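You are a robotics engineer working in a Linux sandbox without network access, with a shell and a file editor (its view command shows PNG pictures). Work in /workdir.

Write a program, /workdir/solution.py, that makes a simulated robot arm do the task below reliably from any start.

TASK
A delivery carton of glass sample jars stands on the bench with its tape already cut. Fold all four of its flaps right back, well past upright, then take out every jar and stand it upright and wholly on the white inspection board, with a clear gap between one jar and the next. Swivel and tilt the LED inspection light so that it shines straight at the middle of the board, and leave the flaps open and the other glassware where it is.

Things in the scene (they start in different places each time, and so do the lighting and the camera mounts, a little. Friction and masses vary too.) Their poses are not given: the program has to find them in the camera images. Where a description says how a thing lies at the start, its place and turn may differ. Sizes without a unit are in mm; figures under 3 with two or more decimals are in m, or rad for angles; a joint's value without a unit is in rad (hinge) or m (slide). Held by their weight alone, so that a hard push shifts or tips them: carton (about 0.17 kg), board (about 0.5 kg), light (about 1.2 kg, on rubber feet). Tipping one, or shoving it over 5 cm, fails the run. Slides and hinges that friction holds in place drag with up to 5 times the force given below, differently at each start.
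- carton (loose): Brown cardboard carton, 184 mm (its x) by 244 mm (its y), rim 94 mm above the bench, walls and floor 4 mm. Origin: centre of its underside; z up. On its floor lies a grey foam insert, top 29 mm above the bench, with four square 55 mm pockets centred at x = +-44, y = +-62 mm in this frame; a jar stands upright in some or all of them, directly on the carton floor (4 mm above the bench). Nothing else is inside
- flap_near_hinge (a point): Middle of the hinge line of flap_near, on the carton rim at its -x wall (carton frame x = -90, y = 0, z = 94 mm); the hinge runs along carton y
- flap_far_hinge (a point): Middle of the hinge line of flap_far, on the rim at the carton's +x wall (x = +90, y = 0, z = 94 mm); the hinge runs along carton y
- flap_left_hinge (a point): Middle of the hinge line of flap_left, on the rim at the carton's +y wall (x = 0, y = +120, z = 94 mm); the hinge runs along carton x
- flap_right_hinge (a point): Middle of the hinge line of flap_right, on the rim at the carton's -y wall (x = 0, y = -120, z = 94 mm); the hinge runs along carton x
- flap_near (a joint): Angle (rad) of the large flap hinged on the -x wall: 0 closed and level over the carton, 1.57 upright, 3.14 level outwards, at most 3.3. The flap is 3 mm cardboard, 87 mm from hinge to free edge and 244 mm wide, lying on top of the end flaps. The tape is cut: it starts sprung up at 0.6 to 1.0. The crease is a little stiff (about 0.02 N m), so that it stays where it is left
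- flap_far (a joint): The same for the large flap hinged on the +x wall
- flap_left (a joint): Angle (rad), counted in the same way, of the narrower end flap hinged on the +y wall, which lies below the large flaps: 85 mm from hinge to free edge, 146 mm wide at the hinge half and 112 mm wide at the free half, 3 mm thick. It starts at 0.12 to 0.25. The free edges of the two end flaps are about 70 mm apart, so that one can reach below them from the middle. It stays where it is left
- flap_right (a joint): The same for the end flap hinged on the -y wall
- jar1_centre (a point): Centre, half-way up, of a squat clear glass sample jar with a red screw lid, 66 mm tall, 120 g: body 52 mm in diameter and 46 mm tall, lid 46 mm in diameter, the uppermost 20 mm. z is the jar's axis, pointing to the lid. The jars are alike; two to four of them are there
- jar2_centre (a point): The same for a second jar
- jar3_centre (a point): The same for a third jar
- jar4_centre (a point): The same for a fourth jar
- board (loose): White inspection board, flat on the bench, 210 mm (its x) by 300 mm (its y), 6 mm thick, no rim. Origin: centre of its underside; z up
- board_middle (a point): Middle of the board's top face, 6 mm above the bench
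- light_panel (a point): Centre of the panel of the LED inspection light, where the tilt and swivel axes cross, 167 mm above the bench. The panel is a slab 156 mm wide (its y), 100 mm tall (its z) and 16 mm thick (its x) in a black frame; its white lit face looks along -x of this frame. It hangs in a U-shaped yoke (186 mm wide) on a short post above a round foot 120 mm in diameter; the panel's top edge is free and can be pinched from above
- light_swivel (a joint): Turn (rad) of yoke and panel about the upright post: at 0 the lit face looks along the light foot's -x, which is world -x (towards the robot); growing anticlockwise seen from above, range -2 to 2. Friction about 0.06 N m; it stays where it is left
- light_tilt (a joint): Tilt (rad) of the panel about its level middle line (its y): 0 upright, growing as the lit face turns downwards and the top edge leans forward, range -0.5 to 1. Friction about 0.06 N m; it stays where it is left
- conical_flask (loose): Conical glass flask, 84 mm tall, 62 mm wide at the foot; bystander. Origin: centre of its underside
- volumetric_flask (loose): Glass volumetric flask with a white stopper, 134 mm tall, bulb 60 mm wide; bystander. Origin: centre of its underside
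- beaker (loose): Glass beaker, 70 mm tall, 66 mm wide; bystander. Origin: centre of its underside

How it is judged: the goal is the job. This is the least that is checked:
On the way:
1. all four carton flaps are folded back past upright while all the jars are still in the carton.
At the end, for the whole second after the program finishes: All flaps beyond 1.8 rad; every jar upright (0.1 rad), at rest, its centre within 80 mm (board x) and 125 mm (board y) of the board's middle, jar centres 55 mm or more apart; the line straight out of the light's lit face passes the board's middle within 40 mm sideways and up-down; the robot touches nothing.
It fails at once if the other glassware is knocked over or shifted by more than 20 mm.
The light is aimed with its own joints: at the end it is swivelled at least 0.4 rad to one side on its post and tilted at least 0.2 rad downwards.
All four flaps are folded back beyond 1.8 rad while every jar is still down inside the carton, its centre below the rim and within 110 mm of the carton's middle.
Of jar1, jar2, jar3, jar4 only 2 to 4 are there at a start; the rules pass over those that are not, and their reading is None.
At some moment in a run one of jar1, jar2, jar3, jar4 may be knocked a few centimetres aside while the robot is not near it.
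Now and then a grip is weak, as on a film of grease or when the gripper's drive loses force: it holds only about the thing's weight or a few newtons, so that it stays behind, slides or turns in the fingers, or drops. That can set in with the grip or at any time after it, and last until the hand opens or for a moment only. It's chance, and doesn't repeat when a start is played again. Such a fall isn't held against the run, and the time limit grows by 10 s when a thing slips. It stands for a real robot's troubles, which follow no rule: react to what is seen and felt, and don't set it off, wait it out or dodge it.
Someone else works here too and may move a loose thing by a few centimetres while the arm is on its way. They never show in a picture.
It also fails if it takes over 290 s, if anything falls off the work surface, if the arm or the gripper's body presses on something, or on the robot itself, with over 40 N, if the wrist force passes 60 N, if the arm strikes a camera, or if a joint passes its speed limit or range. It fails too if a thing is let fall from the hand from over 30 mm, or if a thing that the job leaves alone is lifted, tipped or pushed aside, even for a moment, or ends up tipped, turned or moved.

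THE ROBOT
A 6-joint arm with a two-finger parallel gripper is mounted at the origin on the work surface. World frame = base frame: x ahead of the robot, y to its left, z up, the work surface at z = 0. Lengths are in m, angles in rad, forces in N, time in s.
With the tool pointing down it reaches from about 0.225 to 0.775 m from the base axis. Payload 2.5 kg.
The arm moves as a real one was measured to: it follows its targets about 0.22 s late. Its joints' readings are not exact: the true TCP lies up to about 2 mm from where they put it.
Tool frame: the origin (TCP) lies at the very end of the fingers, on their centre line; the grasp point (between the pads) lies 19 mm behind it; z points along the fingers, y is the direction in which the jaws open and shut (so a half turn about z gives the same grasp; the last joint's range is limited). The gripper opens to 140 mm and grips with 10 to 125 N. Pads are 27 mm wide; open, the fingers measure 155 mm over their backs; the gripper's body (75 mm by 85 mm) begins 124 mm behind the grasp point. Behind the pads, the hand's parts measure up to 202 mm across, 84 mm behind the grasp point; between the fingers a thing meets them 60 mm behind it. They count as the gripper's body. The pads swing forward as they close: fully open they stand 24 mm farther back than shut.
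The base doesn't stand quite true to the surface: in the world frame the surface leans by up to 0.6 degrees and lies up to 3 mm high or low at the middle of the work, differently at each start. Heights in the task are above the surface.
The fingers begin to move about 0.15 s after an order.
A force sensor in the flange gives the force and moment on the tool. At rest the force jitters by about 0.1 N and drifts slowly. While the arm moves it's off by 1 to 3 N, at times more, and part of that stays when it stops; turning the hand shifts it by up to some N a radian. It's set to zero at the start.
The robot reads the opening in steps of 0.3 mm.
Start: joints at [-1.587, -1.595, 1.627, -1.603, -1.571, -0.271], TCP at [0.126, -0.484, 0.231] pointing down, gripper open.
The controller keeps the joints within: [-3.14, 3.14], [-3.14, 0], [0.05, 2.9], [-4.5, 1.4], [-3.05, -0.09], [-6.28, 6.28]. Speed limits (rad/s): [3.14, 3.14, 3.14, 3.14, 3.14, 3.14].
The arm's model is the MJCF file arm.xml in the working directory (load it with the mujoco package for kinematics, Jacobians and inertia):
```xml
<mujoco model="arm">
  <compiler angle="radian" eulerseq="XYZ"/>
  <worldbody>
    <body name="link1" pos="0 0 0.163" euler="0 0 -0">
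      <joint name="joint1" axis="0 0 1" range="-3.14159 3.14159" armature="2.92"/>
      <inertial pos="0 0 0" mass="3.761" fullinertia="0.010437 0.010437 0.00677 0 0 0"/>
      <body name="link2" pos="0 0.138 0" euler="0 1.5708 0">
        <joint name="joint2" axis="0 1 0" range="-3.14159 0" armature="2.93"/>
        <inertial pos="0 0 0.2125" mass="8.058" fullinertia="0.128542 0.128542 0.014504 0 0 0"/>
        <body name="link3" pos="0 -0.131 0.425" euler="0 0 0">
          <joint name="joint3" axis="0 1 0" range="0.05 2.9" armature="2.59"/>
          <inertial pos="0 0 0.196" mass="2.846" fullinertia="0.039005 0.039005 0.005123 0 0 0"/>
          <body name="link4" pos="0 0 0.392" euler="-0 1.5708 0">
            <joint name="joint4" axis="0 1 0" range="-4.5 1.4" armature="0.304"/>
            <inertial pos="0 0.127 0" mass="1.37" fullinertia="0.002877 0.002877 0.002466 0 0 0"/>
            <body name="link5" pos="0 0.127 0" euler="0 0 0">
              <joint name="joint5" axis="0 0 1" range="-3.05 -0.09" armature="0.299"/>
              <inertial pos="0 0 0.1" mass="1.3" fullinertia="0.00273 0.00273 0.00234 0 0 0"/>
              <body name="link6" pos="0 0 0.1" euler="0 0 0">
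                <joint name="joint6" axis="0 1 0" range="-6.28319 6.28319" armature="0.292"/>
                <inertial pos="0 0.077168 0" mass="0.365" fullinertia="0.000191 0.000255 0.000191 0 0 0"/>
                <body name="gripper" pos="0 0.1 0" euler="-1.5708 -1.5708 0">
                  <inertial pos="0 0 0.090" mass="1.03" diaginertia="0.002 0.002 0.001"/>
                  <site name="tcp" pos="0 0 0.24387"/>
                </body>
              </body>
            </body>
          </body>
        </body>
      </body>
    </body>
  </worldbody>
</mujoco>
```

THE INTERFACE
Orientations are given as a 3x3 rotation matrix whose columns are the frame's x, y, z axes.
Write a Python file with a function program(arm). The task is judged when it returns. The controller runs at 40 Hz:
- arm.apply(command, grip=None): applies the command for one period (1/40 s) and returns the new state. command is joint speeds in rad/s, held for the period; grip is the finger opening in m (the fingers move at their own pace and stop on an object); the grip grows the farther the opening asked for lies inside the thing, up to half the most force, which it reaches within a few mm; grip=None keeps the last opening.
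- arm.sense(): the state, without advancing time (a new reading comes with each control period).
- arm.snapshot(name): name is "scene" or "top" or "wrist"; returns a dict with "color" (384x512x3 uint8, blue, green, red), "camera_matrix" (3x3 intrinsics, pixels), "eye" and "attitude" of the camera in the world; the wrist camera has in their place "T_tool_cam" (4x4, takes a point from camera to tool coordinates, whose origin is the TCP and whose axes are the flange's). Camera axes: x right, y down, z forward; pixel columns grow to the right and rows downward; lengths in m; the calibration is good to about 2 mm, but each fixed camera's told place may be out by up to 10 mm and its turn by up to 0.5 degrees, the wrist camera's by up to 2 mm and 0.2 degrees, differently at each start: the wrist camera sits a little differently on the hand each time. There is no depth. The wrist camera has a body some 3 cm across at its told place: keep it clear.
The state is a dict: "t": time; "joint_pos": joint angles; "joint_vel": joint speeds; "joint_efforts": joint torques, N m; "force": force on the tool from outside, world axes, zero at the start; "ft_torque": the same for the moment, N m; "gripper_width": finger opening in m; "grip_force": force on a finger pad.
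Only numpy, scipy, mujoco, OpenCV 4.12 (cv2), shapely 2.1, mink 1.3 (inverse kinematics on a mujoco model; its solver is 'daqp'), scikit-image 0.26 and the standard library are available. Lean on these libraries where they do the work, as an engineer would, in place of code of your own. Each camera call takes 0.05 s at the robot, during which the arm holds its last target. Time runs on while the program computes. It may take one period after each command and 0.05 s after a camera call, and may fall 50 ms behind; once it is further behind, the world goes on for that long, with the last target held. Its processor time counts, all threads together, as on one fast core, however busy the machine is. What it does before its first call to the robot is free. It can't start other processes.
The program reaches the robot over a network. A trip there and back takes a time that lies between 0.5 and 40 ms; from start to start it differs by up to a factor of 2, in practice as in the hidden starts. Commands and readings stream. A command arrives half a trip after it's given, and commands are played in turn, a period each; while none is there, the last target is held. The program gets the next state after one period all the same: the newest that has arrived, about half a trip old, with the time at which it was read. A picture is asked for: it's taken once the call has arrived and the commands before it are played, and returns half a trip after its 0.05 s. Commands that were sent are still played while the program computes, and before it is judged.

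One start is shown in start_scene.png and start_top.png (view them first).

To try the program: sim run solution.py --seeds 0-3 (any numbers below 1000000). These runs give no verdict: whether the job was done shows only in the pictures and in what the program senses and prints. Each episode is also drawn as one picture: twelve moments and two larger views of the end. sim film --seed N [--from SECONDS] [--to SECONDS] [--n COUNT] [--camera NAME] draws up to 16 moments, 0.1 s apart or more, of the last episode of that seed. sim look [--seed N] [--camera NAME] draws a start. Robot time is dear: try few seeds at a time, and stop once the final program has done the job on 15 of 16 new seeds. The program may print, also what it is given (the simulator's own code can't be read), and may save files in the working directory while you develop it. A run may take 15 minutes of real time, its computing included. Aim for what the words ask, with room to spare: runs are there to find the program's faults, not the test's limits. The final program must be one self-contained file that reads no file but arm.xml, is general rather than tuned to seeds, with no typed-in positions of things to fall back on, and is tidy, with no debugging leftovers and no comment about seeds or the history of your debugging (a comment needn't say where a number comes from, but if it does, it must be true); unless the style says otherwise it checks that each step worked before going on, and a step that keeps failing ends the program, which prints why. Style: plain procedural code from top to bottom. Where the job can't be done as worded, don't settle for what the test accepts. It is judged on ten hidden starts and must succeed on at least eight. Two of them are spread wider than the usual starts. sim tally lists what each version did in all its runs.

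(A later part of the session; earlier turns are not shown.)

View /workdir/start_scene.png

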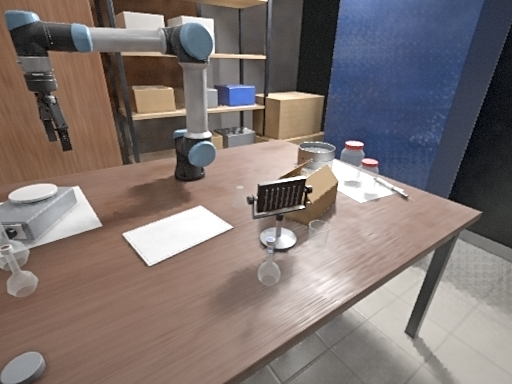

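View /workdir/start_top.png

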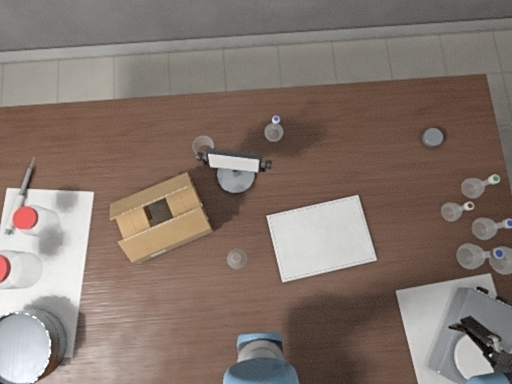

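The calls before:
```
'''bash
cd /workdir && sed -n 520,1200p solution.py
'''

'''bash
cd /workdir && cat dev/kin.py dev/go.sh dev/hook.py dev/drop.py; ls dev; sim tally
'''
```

```text

def edge_samples(corners, spacing):
    """Points along a polygon: each point, one just ahead of it and one out along the normal."""
    points, ahead = [], []
    for a, b in zip(corners, np.roll(corners, -1, axis=0)):
        length = np.linalg.norm(b - a)
        count = max(1, round(length / spacing))
        points.append(a + (np.arange(count)[:, None] + 0.5) / count * (b - a))
        ahead.append(points[-1] + 1e-3 * (b - a) / length)
    normal = np.cross(corners[1] - corners[0], corners[2] - corners[1])
    points = np.vstack(points)
    return np.stack([points, np.vstack(ahead), points + normal / np.linalg.norm(normal)])


BOARD_EDGE = edge_samples(rectangle(0.105, 0.15, BOARD_TOP), 0.012)
FOOT_EDGE = edge_samples(circle(0.0595, 0.011, 40), 0.01)
LIT_FACE_EDGE = edge_samples(rectangle(0.0428, 0.0705, 0.008) @ rot("y", -np.pi / 2).T, 0.008)


def board_edges(boards):
    turns = Rotation.from_euler("z", boards[:, 3:4]).as_matrix()
    return np.einsum("sij,knj->skni", turns, BOARD_EDGE) + boards[:, None, None, :3]


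def light_edges(lights):
    turns = Rotation.from_euler("ZY", lights[:, 3:5] * [1, -1]).as_matrix()
    face = np.einsum("sij,knj->skni", turns, LIT_FACE_EDGE) + [0, 0, PANEL_Z]
    foot = np.broadcast_to(FOOT_EDGE, (len(lights), *FOOT_EDGE.shape))
    return np.concatenate([face, foot], axis=2) + lights[:, None, None, :3]


def fit_edges(view, edges_of, guess, spread):
    """Place a model of bright faces on the picture.  Returns it and the share of edge found."""
    brightness = np.log(view["image"][..., 0].astype(np.float32) + 25)

    def cost(offsets, slopes):
        edges = edges_of(guess + offsets.T.reshape(-1, len(guess)) * spread)
        facing = ((edges[:, 2] - edges[:, 0]) * (view["camera"][:3, 3] - edges[:, 0])).sum(-1) > 0
        pixels = project(view, edges[:, :2])
        along = pixels[:, 1] - pixels[:, 0]
        along /= np.linalg.norm(along, axis=2, keepdims=True) + 1e-9
        gx, gy = [ndimage.map_coordinates(slope, [pixels[:, 0, :, 1], pixels[:, 0, :, 0]], order=1)
                  for slope in slopes]
        return -(facing * np.tanh((gx * along[..., 1] - gy * along[..., 0]) / 0.2)).mean(axis=1)

    offset = np.zeros(len(guess))
    for blur, reach in ((2.0, 1.0), (0.9, 0.2)):
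        smooth = cv2.GaussianBlur(brightness, (0, 0), blur) * blur / 8
        result = optimize.differential_evolution(
            cost, np.c_[offset - reach, offset + reach], x0=offset, seed=0, popsize=20, maxiter=70,
            args=([cv2.Sobel(smooth, -1, 1, 0), cv2.Sobel(smooth, -1, 0, 1)],), tol=0.002,
            recombination=0.9, vectorized=True, updating="deferred", polish=False)
        offset = result.x
    return guess + offset * spread, -result.fun


def look_at_board():
    for _ in range(3):
        old = scene["board"]
        view = look(old[:3], 0.53, old[3], (0.1, 0.3, 0.5, -0.1))
        board, found = fit_edges(view, board_edges, old * [1, 1, 0, 1], [0.07, 0.07, 0.012, 0.4])
        if found > 0.4:
            scene["board"] = board
            return view
    raise RuntimeError("the wrist camera does not show the board")


def look_at_light(measure_height=False):
    """Measure the light from in front, where its lit face and its foot both show."""
    for lower in (0.0, 0.1, -0.1):
        old = scene["light"]
        lean = np.clip(0.7 + 0.5 * old[4], 0.7, 0.95) + lower
        view = look(old[:3] + [0, 0, 0.14], 0.43, old[3], (lean, lean - 0.1, lean - 0.2))
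        light, found = fit_edges(view, light_edges, old,
                                 [0.06, 0.06, 0.01 * measure_height, 0.8, 0.5])
        if found > 0.4:
            scene["light"] = light
            return
    raise RuntimeError("the wrist camera does not show the light's face and foot")


# ---------------------------------------------------------------- carton: silhouette fit

def flap_outline(k):
    side = [(x, w, 0) for a, b, w in flap_parts(k) for x in (a, b)]
    return np.array(side + [(x, -w, 0) for x, w, _ in side[::-1]])


def carton_misfit(view):
    """A function giving the share by which a carton's silhouette differs from the picture."""
    mask = cardboard(view["image"], scene["bench_hue"]).astype(np.uint8)
    contours, _ = cv2.findContours(mask, cv2.RETR_EXTERNAL, cv2.CHAIN_APPROX_SIMPLE)
    seen = shapely.union_all([shapely.Polygon(c[:, 0]).buffer(-0.3).simplify(0.7)
                              for c in contours if cv2.contourArea(c) > 150]) & view["free"]
    body = np.r_[rectangle(0.092, 0.122), rectangle(0.092, 0.122, RIM)]
    outlines = [flap_outline(k) for k in range(4)]

    def misfit(carton):
        T = frame_of(carton)
        flaps = [shapely.Polygon(project(view, to_world(flap_plate(carton, k, carton[4 + k]),
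                                                        outlines[k]))).buffer(0) for k in range(4)]
        model = shapely.union_all([silhouette(view, to_world(T, body))] + flaps) & view["free"]
        # Anything may show through the carton's mouth.
        mouth = silhouette(view, to_world(T, rectangle(0.085, 0.115, RIM)))
        return ((model ^ seen) - mouth).area / max(model.area, 1.0)
    return misfit


def fit_carton(misfit, guess, free):
    scale = np.eye(8)[free] * [0.01, 0.01, 0.005, 0.05, 0.15, 0.15, 0.15, 0.15]
    result = optimize.minimize(lambda u: misfit(guess + u @ scale), np.zeros(len(free)),
                               method="Powell", options={"xtol": 0.02, "ftol": 0.005})
    return guess + result.x @ scale, result.fun


def showing_flaps(carton):
    """Indices of the flap angles that the silhouette shows: an end flap's only once it is up."""
    return [4 + k for k in range(4) if k < 2 or carton[4 + k] > 1.4]


def look_at_carton(touched=(), measure_height=False):
    """Measure the carton from above.  Touched flaps may stand at any angle."""
    for _ in range(3):
        old = scene["carton"]
        view = look(to_world(frame_of(old), [0.035, 0, 0.1]), 0.46, old[3], (0.15, 0.3, 0.45, -0.05))
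        misfit = carton_misfit(view)
        carton, _ = fit_carton(misfit, old, [0, 1, 3])
        for k in touched:
            angles = np.arange(END_FLAP_SHUT, 3.3, 0.1)
            costs = [misfit(np.r_[carton[:4 + k], a, carton[5 + k:]]) + 1e-3 * a for a in angles]
            carton[4 + k] = angles[np.argmin(costs)]
        free = [0, 1, 3] + showing_flaps(carton) + [2] * measure_height
        scene["carton"], error = fit_carton(misfit, carton, free)
        if error < 0.15 and np.linalg.norm(scene["carton"][:2] - old[:2]) < 0.02:
            return view
        touched = range(4) if error >= 0.15 else touched
    raise RuntimeError("the carton does not look as it should in the wrist camera")


def carton_still_there(overhead):
    """Check the carton from close by and, if it has not moved, refine it from both pictures."""
    old = scene["carton"]
    near, far = carton_misfit(picture()), carton_misfit(overhead)
    new, error = fit_carton(near, old, [0, 1, 3] + [k for k in (4, 5) if old[k] > 1.4])
    if np.linalg.norm(new[:2] - old[:2]) > 0.011 and error < 0.5 * near(old):
        return False
    scene["carton"], _ = fit_carton(lambda carton: near(carton) + far(carton), old,
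                                    [2, 0, 1, 3] + showing_flaps(old))
    return True


# ---------------------------------------------------------------- the light

def aimed_from(foot, least_swivel=LEAST_SWIVEL):
    """The light on a foot at that place, pointed at the middle of the board."""
    x, y, z = foot + [0, 0, PANEL_Z] - scene["board"][:3] - [0, 0, BOARD_TOP]
    swivel = np.arctan2(y, x)
    return np.r_[foot, np.copysign(max(abs(swivel), least_swivel), swivel),
                 np.arctan2(z, np.hypot(x, y))]


def shifted_aside(light, distance):
    """The aimed light, with its foot moved in the direction that calls for more swivel."""
    aimed = aimed_from(light[:3])
    return aimed_from(to_world(frame_of(aimed), [0, np.copysign(distance, aimed[3]), 0]))


def miss(light):
    """Distance by which the line out of the lit face passes the middle of the board."""
    middle = to_local(panel_frame(light), scene["board"][:3] + [0, 0, BOARD_TOP])
    return np.hypot(middle[1], middle[2]) if middle[0] < 0 else np.inf


def things_round_the_light():
    """Points on the flaps, the glassware and the board's edge."""
    carton = scene["carton"]
    return np.vstack([flap_points(carton, k, [carton[4 + k]]) for k in range(4)]
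                     + [circle(0.012, 0.125, 8) + [*xy, 0] for xy in scene["necks"]]
                     + [circle(0.033, 0.01) + [*xy, 0] for xy in scene["glass"]]
                     + [to_world(frame_of(carton), edge_samples(rectangle(0.092, 0.122), 0.01)[0]),
                        to_world(frame_of(scene["board"]), BOARD_EDGE[0])])


def light_goal():
    """How the light should end up.

    If the board lies so nearly straight ahead that a true aim needs too little swivel, the foot is
    set a little to the side.  If even that does not help, the true aim comes first.
    """
    light = scene["light"]
    goal = aimed_from(light[:3])
    for distance in np.arange(0.008, MOST_SHIFT + 0.001, 0.003):
        if miss(goal) < 0.008:
            break
        shifted = shifted_aside(light, distance)
        if (np.linalg.norm(shifted[:2] - scene["light_start"]) > MOST_SHIFT + 0.002
                or gap(things_round_the_light(), light_solids(shifted)) < 0.007):
            break
        goal = shifted
    return goal if miss(goal) < WORST_AIM else aimed_from(light[:3], 0.0)


def light_is_aimed():
    light, goal = scene["light"], light_goal()
    return (miss(light) < max(AIM_TOLERANCE, miss(goal) + 0.005)
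            and abs(light[3]) > min(LEAST_SWIVEL, abs(goal[3])) - 0.03)


def panel_grip(light, side):
    """Hand pose that pinches the panel's top edge."""
    return panel_frame(light) @ pose([0, 0, 0.02], down(side * np.pi / 2))


def first_panel_grip(light, side):
    """A grip within reach, and the light as that grip leaves it.

    At full stretch the hand cannot lean back as far as the panel; closing then rights the panel.
    """
    pads = backed_off(panel_grip(light, side), 0.015)[:3, 3]
    for extra in np.arange(0, 0.5, 0.04):
        held = light + [0, 0, 0, 0, extra]
        grip = backed_off(pose(pads, panel_grip(held, side)[:3, :3]), -0.015)
        if reachable(grip, backed_off(grip, 0.045)):
            return grip, held
    raise RuntimeError("the light's panel is out of reach")


def close_on_panel():
    for _ in range(3):
        wait(0.35, 0.028)
        ease_fingers(0.028, 0.012, 0.4)
        if not weak(wait(0.4)):
            return True
        print("the grip on the panel is poor: gripping again")
    return False


def turn_light(goal):
    """Pinch the panel, turn it about the light's own axes, and shift the foot if the goal does."""
    light = scene["light"]
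    side = 1 if goal[3] < light[3] else -1
    shift = goal[:3] - light[:3]
    grip, _ = first_panel_grip(light, side)
    travel(pose(backed_off(grip, 0.085)[:3, 3], down(light[3] + side * np.pi / 2)), OPEN)
    view = picture()
    _, found_anywhere = fit_edges(view, light_edges, light, [0.06, 0.06, 0, 0, 0])
    light, found = fit_edges(view, light_edges, light, [0.004, 0.004, 0, 0, 0])
    if found < 0.7 * found_anywhere:
        print("the light has moved")
        return

    grip, held = first_panel_grip(light, side)
    way_in = [(backed_off(grip, 0.045), 0.15), (backed_off(grip, 0.035), 0.07), (grip, 0.07)]
    if move(way_in, 0.07, limit=8.0) and close_on_panel():
        turned = np.r_[light[:3], goal[3:]]
        legs = [(panel_grip(between, side), 0.075) for between in np.linspace(held, turned, 12)]
        if move(legs, limit=25.0, alarm=panel_slips) and shift.any():
            offsets = [[0, 0, 0.005], shift + [0, 0, 0.005], shift + [0, 0, 0.001]]
            move([(pose(offset) @ legs[-1][0], 0.025) for offset in offsets], limit=40.0,
                 alarm=panel_slips)
        R = here()[:3, :3] @ down(side * np.pi / 2).T
        scene["light"] = np.r_[light[:3], Rotation.from_matrix(R).as_euler("ZYX")[:2] * [1, -1]]
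        ease_fingers(0.014, 0.022, 0.2)
    wait(0.5, 0.07)
    clear = backed_off(here(), 0.045)
    upright = pose([*clear[:2, 3], SAFE_Z], down(scene["light"][3] + side * np.pi / 2))
    move([(clear, 0.15), (upright, 0.3)], limit=30.0)


def panel_slips(state):
    return weak(state) or not 0.008 < state["gripper_width"] < 0.02


def aim_light():
    look_at_light()
    for _ in range(5):
        if light_is_aimed():
            return
        turn_light(light_goal())
        look_at_light()
    raise RuntimeError("the light will not stay aimed at the board")


# ---------------------------------------------------------------- the flaps

def fold_pose(carton, k, angle, clear=0.0):
    """Pose of the shut fingers as they bear on the flap's inner side, near its free edge.

    A large flap is met upright, edge-on through the slit; an end flap is met leaning, from below.
    The fingers first draw back, so that their friction lifts the flap, and then slide towards the
    hinge, so that it holds the light carton down.
    """
    length = FLAPS[k][2]
    depth = np.interp(angle, [0.4 if k < 2 else 0.1, 1.15, 2.5], [0.022, 0.012, 0.026])
    if k < 2:
        lean, half, spin = np.interp(angle, [1.3, 2.5], [0, 0.5]), 0.0075, (k - 0.5) * np.pi
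    else:
        lean, half, spin = np.interp(angle, [0.6, 1.45, 2.5], [0.6, 0.05, 0.5]), 0.0135, 0.0
    across, _, up = rot("y", -lean).T
    along = np.array([-np.cos(angle), 0, np.sin(angle)])
    onward = np.array([np.sin(angle), 0, np.cos(angle)])
    if angle + lean < np.pi / 2:
        tip = length * along - depth * up - half * across
    else:
        tip = (length - depth) * along - half * abs(across @ onward) * onward
    return flap_frame(carton, k) @ pose(tip - clear * across, rot("y", -lean) @ down(spin))


def plan_flaps():
    """Choose how far to fold each flap, and where the light's head must stand meanwhile."""
    carton, light = scene["carton"], scene["light"]
    in_the_way = things_round_the_light()
    aimed = aimed_from(light[:3])
    # Room for shifting the light is worth having, but gives way to every other clearance.
    shifted = light_solids(shifted_aside(light, MOST_SHIFT)) if abs(aimed[3]) < 0.6 else []
    picking = hand_points([frame_of(carton) @ pose(p + [0, 0, JAR_GRIP_Z], down(np.pi))
                           for p in POCKETS], JAR_OPENING)
    options = {}
    for k in range(4):
        for end in FOLDS:
            end_angle = max(end, carton[4 + k]) if end < 3 else end
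            points = flap_points(carton, k, [end_angle])
            swept = points
            if carton[4 + k] < end - 0.2:
                angles = sweep(max(carton[4 + k], 1.5), end)
                hand = hand_points([fold_pose(carton, k, a) for a in angles[::-3]], SHUT)
                swept = np.r_[flap_points(carton, k, angles), hand]
            wanted = MARGIN - 0.003 * (end < 2.2) - 0.001 * (gap(points, shifted) < MARGIN)
            options[k, end] = points, swept, min(gap(swept, glass_solids()), wanted)

    best = None
    for park in light[3] + np.array(sorted(np.arange(-2.4, 2.5, 0.2).round(1), key=abs)):
        if abs(park) > 1.6:
            continue
        parked = light_solids(light, [park])
        aiming = light_solids(light, sweep(park, aimed[3]))
        least = min(MARGIN, gap(picking, parked) + 0.005)
        if park != light[3]:
            least = min(least, gap(in_the_way, head_solids(light, sweep(light[3], park))))
        ends = []
        for k in range(4):
            gaps = [min(cap, gap(swept, parked), gap(points, aiming))
                    for points, swept, cap in (options[k, end] for end in FOLDS)]
            ends.append(FOLDS[np.argmax(gaps)])
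            least = min(least, max(gaps))
        if best is None or least > best[0] + 0.002:
            best = least, park, ends
        if best[0] > MARGIN - 0.002:
            break
    return best[1:]


def flap_entry(k):
    """The angle at which the fingers meet the flap, and their pose just short of it."""
    carton = scene["carton"]
    start = carton[4 + k] if 4 + k in showing_flaps(carton) else END_FLAP_SHUT
    slit = 0.18 - 0.087 * (np.cos(carton[4]) + np.cos(carton[5]))
    clear = min(0.015, (slit - 0.015) / 2) if k < 2 else 0.009
    return start, fold_pose(carton, k, start, clear)


def fold_flap(k, end, overhead):
    travel(backed_off(flap_entry(k)[1], 0.06), SHUT)
    if not carton_still_there(overhead):
        print("the carton has moved")
        return
    start, entry = flap_entry(k)
    if move([(backed_off(entry, 0.055), SLOW), (entry, 0.07)], limit=7.0):
        move([(fold_pose(scene["carton"], k, a), 0.08) for a in sweep(start, end)], limit=10.0)
        scene["carton"][4 + k] = end
    move([(backed_off(here(), 0.05), 0.2)], limit=30.0)


def open_carton():
    """Fold the large flaps back and then the end flaps, checking each from above."""
    tries, parkings = [0] * 4, 0
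    view = look_at_carton(measure_height=True)
    while True:
        park, ends = plan_flaps()
        angles = scene["carton"][4:]
        todo = [k for k in range(4) if angles[k] < max(ends[k] - 0.3, LEAST_FOLD) and tries[k] < 4]
        if not todo or (todo[0] >= 2 and min(angles[:2]) < LEAST_FOLD):
            break
        if abs(park - scene["light"][3]) > 0.1 and parkings < 3:
            print("turning the light's head out of the flaps' way")
            parkings += 1
            look_at_light()
            turn_light(np.r_[scene["light"][:3], park, scene["light"][4]])
            look_at_light()
            view = look_at_carton()
        else:
            k = todo[0]
            tries[k] += 1
            fold_flap(k, ends[k], view)
            view = look_at_carton(touched=[k])
    check_flaps()
    print("flaps folded back to", angles.round(2))
    return view


def check_flaps():
    angles = scene["carton"][4:]
    if min(angles) < LEAST_FOLD:
        raise RuntimeError(f"the {FLAP_NAMES[np.argmin(angles)]} flap does not stay folded back")


# ---------------------------------------------------------------- finding the jars
# A jar's frame has its origin under the jar and z towards the lid.

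LID_Z = JAR_HEIGHT - LID_HEIGHT / 2
LID = np.r_[circle(LID_RADIUS, JAR_HEIGHT - LID_HEIGHT), circle(LID_RADIUS, JAR_HEIGHT)]
BODY = np.r_[circle(JAR_RADIUS, 0.0), circle(JAR_RADIUS, JAR_HEIGHT - LID_HEIGHT)]


def in_carton(point):
    return (abs(to_local(frame_of(scene["carton"]), point)[:2]) < [0.092, 0.122]).all()


def on_board(point, inset=0.0):
    return (abs(to_local(frame_of(scene["board"]), point)[:2]) + inset < [0.105, 0.15]).all()


def floor_under(point, inside=0.004):
    """Height of what lies under the point; inside is the level that counts within the carton."""
    if in_carton(point):
        return scene["carton"][2] + inside
    if on_board(point):
        return scene["board"][2] + BOARD_TOP
    return min(scene["carton"], scene["board"], scene["light"],
               key=lambda thing: np.linalg.norm(thing[:2] - point[:2]))[2]


def red_part(view, jar):
    """Where the jar looks red: its lid, less what the glass body covers."""
    lid = silhouette(view, to_world(jar, LID))
    if to_local(jar, view["camera"][:3, 3])[2] < JAR_HEIGHT - LID_HEIGHT:
        return (lid - silhouette(view, to_world(jar, BODY))).convex_hull
    return lid


def overlap(a, b):
    shared = (a & b).area
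    return shared / (a.area + b.area - shared)


def middle_of(blob):
    return blob.centroid.coords[0]


def standing_jars(view):
    """Jars that stand upright on the bench, on the board or in a pocket."""
    jars = []
    pockets = to_world(frame_of(scene["carton"]), POCKETS)
    for blob in red_blobs(view):
        floor = floor_under(back_project(view, middle_of(blob), LID_Z))
        base = back_project(view, middle_of(blob), floor + LID_Z) - [0, 0, LID_Z]
        seated = np.linalg.norm(pockets - base, axis=1).min() < 0.01 or not in_carton(base)
        if seated and overlap(blob, red_part(view, pose(base))) > 0.78:
            jars.append(pose(base))
    return jars


def apart(a, b):
    return np.linalg.norm(a[:2, 3] - b[:2, 3])


def stray_lids(known):
    """Rough places of red lids in the top picture that belong to none of the known jars."""
    for bearing in (None, -1.4):
        if bearing is not None:
            travel(pose([0.42 * np.cos(bearing), 0.42 * np.sin(bearing), 0.33], down(bearing)), OPEN)
        view = picture("top")
        taken = shapely.union_all([scene["red_clutter"]] + [red_part(view, jar).buffer(3)
                                                            for jar in known])
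        places = [back_project(view, middle_of(blob), 0.04)
                  for blob in sorted(red_blobs(view, 12), key=lambda blob: -blob.area)
                  if blob.area < 450 and not taken.contains(blob.centroid)]
        places = [p for p in places if p[0] > 0 and 0.2 < np.linalg.norm(p[:2]) < 0.95]
        if places:
            return places
    return []


def blueness(view, region):
    mask = np.zeros(view["image"].shape[:2], np.uint8)
    for part in shapely.get_parts(region):
        cv2.fillPoly(mask, [shapely.get_coordinates(part).round().astype(np.int32)], 1)
    blue, _, red = view["image"][mask > 0].T + 10.0
    return np.median(np.log(blue / red)) if mask.any() else 0.0


def views_of_stray(place, known):
    """Pictures of a stray lid, each with its blob: from above, then from both ends of the jar."""
    yaw = bearing = np.arctan2(place[1], place[0])
    shots = []
    for leans in ((0.1, 0.3, 0.5), (0.65, 0.5, 0.35, 0.1), (-0.5, -0.35, -0.2, 0.0, 0.2)):
        view = look(place, 0.42, yaw, leans)
        others = [red_part(view, jar) for jar in known]
        near = [b for b in red_blobs(view) if all(overlap(b, other) < 0.4 for other in others)
                and np.linalg.norm(back_project(view, middle_of(b), place[2]) - place) < 0.07]
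        if near:
            shots.append((view, max(near, key=lambda blob: blob.area)))
        if not shots:
            break
        if len(shots) == 1:
            view, blob = shots[0]
            place = back_project(view, middle_of(blob), place[2])
            corners = [back_project(view, pixel, place[2])
                       for pixel in shapely.get_coordinates(blob.minimum_rotated_rectangle)[:3]]
            short = min(np.diff(corners, axis=0), key=np.linalg.norm)
            yaw = bearing + wrap(2 * (np.arctan2(short[1], short[0]) - bearing)) / 2
    return shots


def measure_stray(place, known):
    """Pose of a jar that may lie any way up, or None."""
    shots = views_of_stray(place, known)
    if len(shots) < 2:
        return None

    def jar_at(p):
        """From the middle of the lid, in cm, and the heading and slope of the axis."""
        return pose(p[:3] / 100, rot("ZY", p[3], p[4])) @ pose([0, 0, -LID_Z])

    def misfit(p):
        jar = jar_at(p)
        sunk = floor_under(p[:3] / 100) - 0.008 - to_world(jar, BODY)[:, 2].min()
        return (np.mean([1 - overlap(blob, red_part(view, jar)) for view, blob in shots])
                + 10 * max(sunk, 0))

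    def glassiness(p):
        jar = jar_at(p)
        return np.mean([blueness(view, silhouette(view, to_world(jar, BODY))
                                 - silhouette(view, to_world(jar, LID))) for view, _ in shots])

    def refine(start):
        return optimize.minimize(misfit, start, method="Powell",
                                 options={"xtol": 0.02, "ftol": 0.01}).x

    lid = optimize.least_squares(lambda p: np.ravel(
        [project(view, p) - middle_of(blob) for view, blob in shots]), place).x
    starts = sorted((np.r_[100 * lid, heading, slope] for heading in np.arange(0, 6.2, np.pi / 6)
                     for slope in (0.1, 0.8, np.pi / 2, 2.4, 3.0)), key=misfit)
    best = min((refine(start) for start in starts[:3]), key=misfit)
    # The lid looks much the same from both ends; the glass lies on the side that is bluer.
    other = refine(best + [0, 0, 0, 0, np.pi])
    if misfit(other) < misfit(best) + np.clip(3 * (glassiness(other) - glassiness(best)), -0.1, 0.1):
        best = other
    if misfit(best) > 0.4:
        return None
    lying = 100 * (floor_under(best[:3] / 100, FOAM_TOP) + JAR_RADIUS)
    if abs(np.cos(best[4])) < 0.2 and abs(best[2] - lying) < 1.0:
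        best[2], best[4] = lying, np.copysign(np.pi / 2, np.sin(best[4]))
    return jar_at(best)


# ---------------------------------------------------------------- handling the jars

def jar_grip(slant, flip, height):
    """The hand in the jar's frame, at a slant to its axis and with the jaws across the body."""
    past = 0.009 * abs(np.sin(slant))
    return pose([0, 0, height], rot("y", -slant) @ down(flip)) @ pose([0, 0, past])


def lean_of(T):
    return np.arccos(np.clip(-T[2, 2], -1, 1))


def roomiest(choices, others, opening=JAR_OPENING):
    """Of choices (hand pose, cost, tag), the reachable one with enough room and the least cost.

    Returns its pose, tag and clearance, or None.
    """
    solids = obstacles(others, flaps_give=opening < JAR_OPENING)
    hand = hand_points([pose([0, 0, -back]) for back in (0, 0.035, 0.1)], opening)
    ranked = []
    for T, cost, tag in choices:
        points = to_world(T, hand)
        if lean_of(T) > MOST_LEAN or points[:, 2].min() < floor_under(T[:3, 3], FOAM_TOP) + 0.001:
            continue
        room = gap(points, solids)
        twist = abs(wrap(np.arctan2(T[1, 0], T[0, 0]) - np.arctan2(T[1, 3], T[0, 3])))
        if room > (0.003 if opening == JAR_OPENING else 0.0):
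            ranked.append((cost + 0.002 * twist - min(room, MARGIN), T, tag, room))
    for _, T, tag, room in sorted(ranked, key=lambda choice: choice[0]):
        hover = backed_off(T, 0.1)
        over = overhead_of(hover) if reachable(T, hover, at_height(T, CARRY_Z + 0.03)) else None
        if over is not None and gap(hand_points(np.linspace(hover, over, 4), opening), solids) > 0.003:
            return T, tag, room
    return None


def grips_on(jar, slants, turns, height=JAR_GRIP_Z):
    """Choices of grip on a jar; each one's tag is the hand's pose in the jar's frame."""
    grips = [(jar_grip(slant, flip, height), 0.002 * slant + 0.008 * (slant > MOST_LEAN))
             for slant in slants for flip in ([0.0, np.pi] if slant else [0.0])]
    turned = [jar @ pose([0, 0, 0], rot("z", turn)) for turn in turns]
    return [(T @ held, cost, held) for T in turned for held, cost in grips]


def choose_grip(jar, others):
    """Hand pose for taking the jar, that pose in the jar's frame, and the opening; or None."""
    slants = [0.0] if jar[2, 2] > 0.98 else np.arange(0, 2.4, np.pi / 12)
    for height in (JAR_GRIP_Z, 0.039):
        choices = grips_on(jar, slants, np.arange(0, 6.2, np.pi / 12), height)
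        for opening in (JAR_OPENING, TIGHT_OPENING):
            best = roomiest(choices, others, opening)
            if best:
                return best[0], best[1], opening
    return None


def landings_at(spot, held, others):
    """Choices of hand pose that put the held jar down on the spot.

    If the hand would have to lean too far to stand the jar up, it lays the jar down instead, in
    such a way that the next grip can stand it up.
    """
    turned = [spot @ pose([0, 0, 0], rot("z", turn)) for turn in np.arange(0, 6.2, np.pi / 8)]
    if lean_of(held) < MOST_LEAN:
        return [(jar @ held, 0.0, None) for jar in turned]
    lying = [T @ pose([-JAR_HEIGHT / 2, 0, JAR_RADIUS], rot("y", np.pi / 2)) for T in turned]
    return [(jar @ held, 0.0, None) for jar in lying
            if (roomiest(grips_on(jar, [np.pi / 4], [0.0]), others) or (0, 0, 0))[2] > MARGIN]


def choose_landing(held, others):
    """Hand pose that puts the held jar on a free part of the board."""
    board = frame_of(scene["board"])
    spots = []
    for xy in np.r_[SPOTS, grid((-0.05, 0.05), (-0.095, 0.095), (0, 0), 0.025)[:, :2]]:
        spot = pose(to_world(board, [*xy, BOARD_TOP]))
        spacing = min([apart(spot, jar @ pose([0, 0, JAR_GRIP_Z])) for jar in others], default=1.0)
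        # Far places are filled first, so that no jar is carried over another.
        merit = (10 * min(spacing, 0.078) - np.linalg.norm(SPOTS - xy, axis=1).min()
                 + 0.02 * apart(spot, frame_of(scene["carton"])))
        spots.append((merit, spot))
    found = []
    for _, spot in sorted(spots, key=lambda choice: -choice[0])[:16]:
        best = roomiest(landings_at(spot, held, others), others)
        if best and best[2] > MARGIN:
            return best[0]
        found += [best] if best else []
    if not found:
        raise RuntimeError("there is no free place on the board within reach")
    return max(found, key=lambda best: best[2])[0]


def jar_gone(state):
    return state["gripper_width"] < 0.036


def by_the_lid(state):
    return state["gripper_width"] < 0.0445


def weak(state):
    return state["grip_force"] < 30


def grip_failing(state):
    return by_the_lid(state) or weak(state)


def grip_worsens():
    """An alarm for any sign of slipping that is not there already."""
    now = robot["arm"].sense()
    signs = [sign for sign in (by_the_lid, weak) if not sign(now)] + [jar_gone]
    return lambda state: any(sign(state) for sign in signs)


def set_down(landing, beyond, opening):
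    """Lower the held jar until it touches, at most so far beyond the landing, and let go."""
    height = landing[2, 3]

    def no_touch_to_feel(state):
        return jar_gone(state) or (weak(state) and forward(state["joint_pos"])[2, 3] < height + 0.006)

    # The jar may have slid down in the fingers, and further if it hangs by its lid.
    for _ in range(3):
        state = wait(DT)
```

```text
# kinematic dry run with perfect perception over widened layouts
import sys;sys.path.insert(0,'.')
import pickle,time,traceback,solution as s
from solution import *
from multiprocessing import Pool
np.set_printoptions(precision=3,suppress=True,linewidth=200)
S=pickle.load(open('data/s1.pkl','rb'));top=S['snaps'][0]
D=mujoco.MjData(MODEL)
def seg(a,b): return np.linspace(a,b,10)
def run(i):
    rng=np.random.default_rng(i);log=dict(t=0,self=1,light=1,arm=1,q6=0,w=OPEN,ignore=False,worst=None)
    class Arm:
        def sense(_): return dict(t=log['t'],joint_pos=robot['q'],force=np.zeros(3),gripper_width=log['w'],grip_force=60)
        def apply(_,v,g=None):
            log['t']+=DT
            if g is not None: log['w']=.048 if .029<g<.048 else .014 if .011<g<.014 else g
            if int(log['t']*40)%5==0 and abs(v).max()>0:
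                D.qpos[:]=robot['q'];mujoco.mj_kinematics(MODEL,D);X=D.xpos;R=D.xmat.reshape(-1,3,3);T=here()
                H=hand_points([T],log['w']);W=np.array([X[5],X[6],X[7]]);up=np.r_[seg(X[2],X[3]+R[2][:,1]*.131),seg([0,0,0],[0,0,.163])];fore=seg(X[3],X[4])
                d=lambda a,b:np.linalg.norm(a[:,None]-b,axis=2).min()
                log['self']=min(log['self'],d(H,up)-.06,d(W,up)-.11,d(H,fore)-.045)
                ls=light_solids(scene['light'])
                g=gap(H,ls)
                if not log['ignore'] and g<log['light']: log['light']=g;log['worst']=[f.name for f in traceback.extract_stack()[-7:-3]]
                log['arm']=min(log['arm'],min(gap(p[None]+np.array([[0,0,-.06],[.05,0,-.03],[-.05,0,-.03],[0,.05,-.03],[0,-.05,-.03]]),ls) for p in np.r_[W,X[4:5]]));log['q6']=max(log['q6'],abs(robot['q'][5]))
            return _.sense()
    robot.update(arm=Arm(),q=np.array([-1.587,-1.595,1.627,-1.603,-1.571,-0.271]),mount=S['snaps'][2]['T_tool_cam'])
    s.picture=lambda n='wrist':dict(image=cv2.imread(f'data/looks/{i%130}.png'),K=top['camera_matrix'],camera=pose(top['eye'],top['attitude'])) if n=='top' else None
    survey();scene['light'][3:]=rng.uniform([-.45,-.3],[.45,.1])
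    if i>=130:
        k=rng.uniform(.9,1.1)
        for n in('light','board','carton'):scene[n][0]+=(k-1)*.5
        for n in('glass','necks'):scene[n]=[p+[(k-1)*.5,0] for p in scene[n]]
        scene['board'][:2]+=rng.uniform(-.02,.02,2)
    scene['light_start']=scene['light'][:2]
    s.fit_edges=lambda v,e,g,sp:(g.copy(),1.);s.carton_misfit=lambda v:(lambda c:0.);s.fit_carton=lambda m,g,f:(g.copy(),0.)
    s.print=lambda *a:None;s.standing_jars=lambda v:[];s.red_part=lambda v,j:shapely.box(0,0,1,1);s.red_blobs=(lambda rb:lambda v,*a:[shapely.box(0,0,1,1)] if v is None else rb(v,*a))(red_blobs);s.back_project=lambda v,p,z:np.zeros(3)
    def tl(g):
        log['ignore']=True;turn_light(g);scene['light']=g.copy();log['ignore']=False
    s.turn_light=tl;s.look_at_carton=lambda *a,**k:look_at_carton()
    err=''
    try:
        look_at_board();look_at_light();open_carton()
        wait_=[pose(p) for p in to_world(frame_of(scene['carton']),POCKETS)];placed=[]
        def sd(l,b,o): set_down(l,0,o);placed.append(pose(l[:3,3]-[0,0,JAR_GRIP_Z]))
        s.set_down=sd
        while wait_:
            j=wait_.pop();assert transfer(j,wait_+placed);look_at_board();look_at_carton()
        aim_light();look_at_carton();look_at_board()
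        sp=min(apart(a,b) for a in placed for b in placed if a is not b)
        if sp<.07: err+=f' spacing {sp:.3f}'
        l=scene['light']
        if miss(l)>.009 or abs(l[3])<.44 or np.linalg.norm(l[:2]-scene['light_start'])>0: err+=f' miss {miss(l):.3f} sw {l[3]:.2f} shift {np.linalg.norm(l[:2]-scene["light_start"]):.3f}'
    except Exception as e: err=repr(e)+str([f.name for f in traceback.extract_tb(e.__traceback__)])+str((scene['carton'][:4],scene['board'],scene['light']))
    if err or log['self']<.03 or log['light']<.012 or log['arm']<.03 or log['q6']>5.5: print(i,f"t={log['t']:.0f} self={log['self']:.3f} light={log['light']:.3f} arm={log['arm']:.3f} q6={log['q6']:.1f}",log['worst'] if log['light']<.012 else '',scene['carton'][4:],err,flush=True)
    return log['t'],log['self']
if __name__=='__main__':
    r=np.array(Pool(4,maxtasksperchild=1).map(run,eval(sys.argv[1]),1));print(r.min(0),r.max(0))
#!/bin/bash
cd /workdir; cat solution.py dev/hook.py ${EXTRA:-} > dev/run.py; sim run dev/run.py --seeds $1

# ---- development recorder
import pickle as _pk, copy as _cp, builtins as _bi, traceback as _tb, hashlib as _hl
_L={'steps':[],'views':[],'events':[]}
np.set_printoptions(precision=3,suppress=True,linewidth=200)
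def print(*a):
    t=robot['arm'].sense()['t']; _bi.print(f'{t:6.1f}',*a)
_step=step
def step(q,grip=None):
    s=_step(q,grip); _L['steps'].append(np.r_[s['t'],s['joint_pos'],robot['q'],s['force'],s['ft_torque'],s['gripper_width'],s['grip_force'],-1 if grip is None else grip]); return s
_picture=picture
def picture(name='wrist'):
    import sys
    v=_picture(name); f=sys._getframe(1); who=f.f_code.co_name
    if who=='look': who=f.f_back.f_code.co_name
    _L['views'].append(dict(v,t=robot['arm'].sense()['t'],who=who,name=name,scene=_cp.deepcopy(scene),width=robot['arm'].sense()['gripper_width'])); return v
def _trace(n,show):
    f=globals()[n]
    def g(*a,**k):
        r=f(*a,**k); s=show(r,a)
        _L['events'].append((robot['arm'].sense()['t'],n,s))
        if s is not None: print(n,s)
        return r
    globals()[n]=g
_trace('look_at_carton',lambda r,a:scene['carton'].copy())
_trace('look_at_light',lambda r,a:(scene['light'].copy(),aimed_from(scene['light'][:3],0)[3:]))
_trace('look_at_board',lambda r,a:scene['board'].copy() if len(_L['views'])<4 else None)
_trace('fold_flap',lambda r,a:a[:2])
_trace('fit_edges',lambda r,a:round(r[1],2) if r[1]<.65 else None)
_trace('measure_stray',lambda r,a:'none' if r is None else (r[:3,3],r[:3,2]))
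_trace('choose_grip',lambda r,a:'none' if r is None else (r[0][:3,3],np.array([lean_of(r[0]),lean_of(r[1]),r[2]])))
_trace('jars_by_board',lambda r,a:([to_local(frame_of(scene['board']),j[:3,3])[:2] for j in r[0]],len(r[1])))
_trace('set_down',lambda r,a:a[0][:3,3])
_trace('move',lambda r,a:None if r else ('STOP',here()[:3,3],robot['pushed']))
_program=program
def program(arm):
    try: _program(arm)
    except Exception: _bi.print(_tb.format_exc())
    try:
        c=_L['views'][2]['scene']['carton']; n='data/run_%d_%d.pkl'%(c[0]*1000,c[1]*1000)
        _L['steps']=S=np.array(_L['steps']); G=S[:,21].copy(); G=G[np.maximum.accumulate(np.where(G>=0,np.arange(len(G)),0))]; d=np.flatnonzero((S[:-1,20]>40)&(S[1:,20]<=40)&(G[1:]<.031)&(G[1:]!=0)&((G[1:]>.029)|(G[1:]<.0125))); print('grip dips at',S[d,0]);_L['scene']=scene; _pk.dump(_L,open(n,'wb')); print('saved',n)
    except Exception: _bi.print(_tb.format_exc())

# development only: let the jar go during chosen carries, to exercise the recovery
_n=[0];_carry=carry;_step2=step;_when=[None]
def carry(*a):
    _n[0]+=1
    if _n[0] in DROPS: _when[0]=[DROPS[_n[0]]*40,0]
    r=_carry(*a);_when[0]=None;return r
def step(q,grip=None):
    w=_when[0]
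    if w:
        w[1]+=1
        if w[0]<w[1]<=w[0]+8: grip=0.06
        elif w[1]>w[0]+8: grip=JAR_SQUEEZE
    return _step2(q,grip)
DROPS={1:1.6,4:0.35}
base.py
cart.py
coarse.py
drop.py
fits.py
go.sh
hook.py
kin.py
log.py
run.py
s1.py
s2.py
t.py
views.py
version 1, dev/s1.py: 1 runs, on seeds 0; peak wrist force 1 N, highest fall 0 mm, largest shift of a thing to be left alone 0 mm
version 2, dev/s2.py: 4 runs, on seeds 0-3; peak wrist force 2 N, highest fall 0 mm, largest shift of a thing to be left alone 0 mm
version 3, dev/run.py: 1 runs, on seeds 0; peak wrist force 7 N, highest fall 0 mm, largest shift of a thing to be left alone 0 mm
version 4, dev/run.py: 1 runs, on seeds 0; peak wrist force 14 N, highest fall 0 mm, largest shift of a thing to be left alone 0 mm
version 5, dev/run.py: 4 runs, on seeds 1,27,57,107; peak wrist force 26 N, highest fall 0 mm, largest shift of a thing to be left alone 0 mm
version 6, dev/run.py: 2 runs, on seeds 27,57; peak wrist force 36 N, highest fall 686 mm, largest shift of a thing to be left alone 0 mm
version 7, dev/run.py: 2 runs, on seeds 2,57; peak wrist force 16 N, highest fall 118 mm, largest shift of a thing to be left alone 0 mm
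version 8, dev/run.py: 8 runs, on seeds 200-207; peak wrist force 25 N, highest fall 0 mm, largest shift of a thing to be left alone 0 mm
The program as it stands hasn't run.
```

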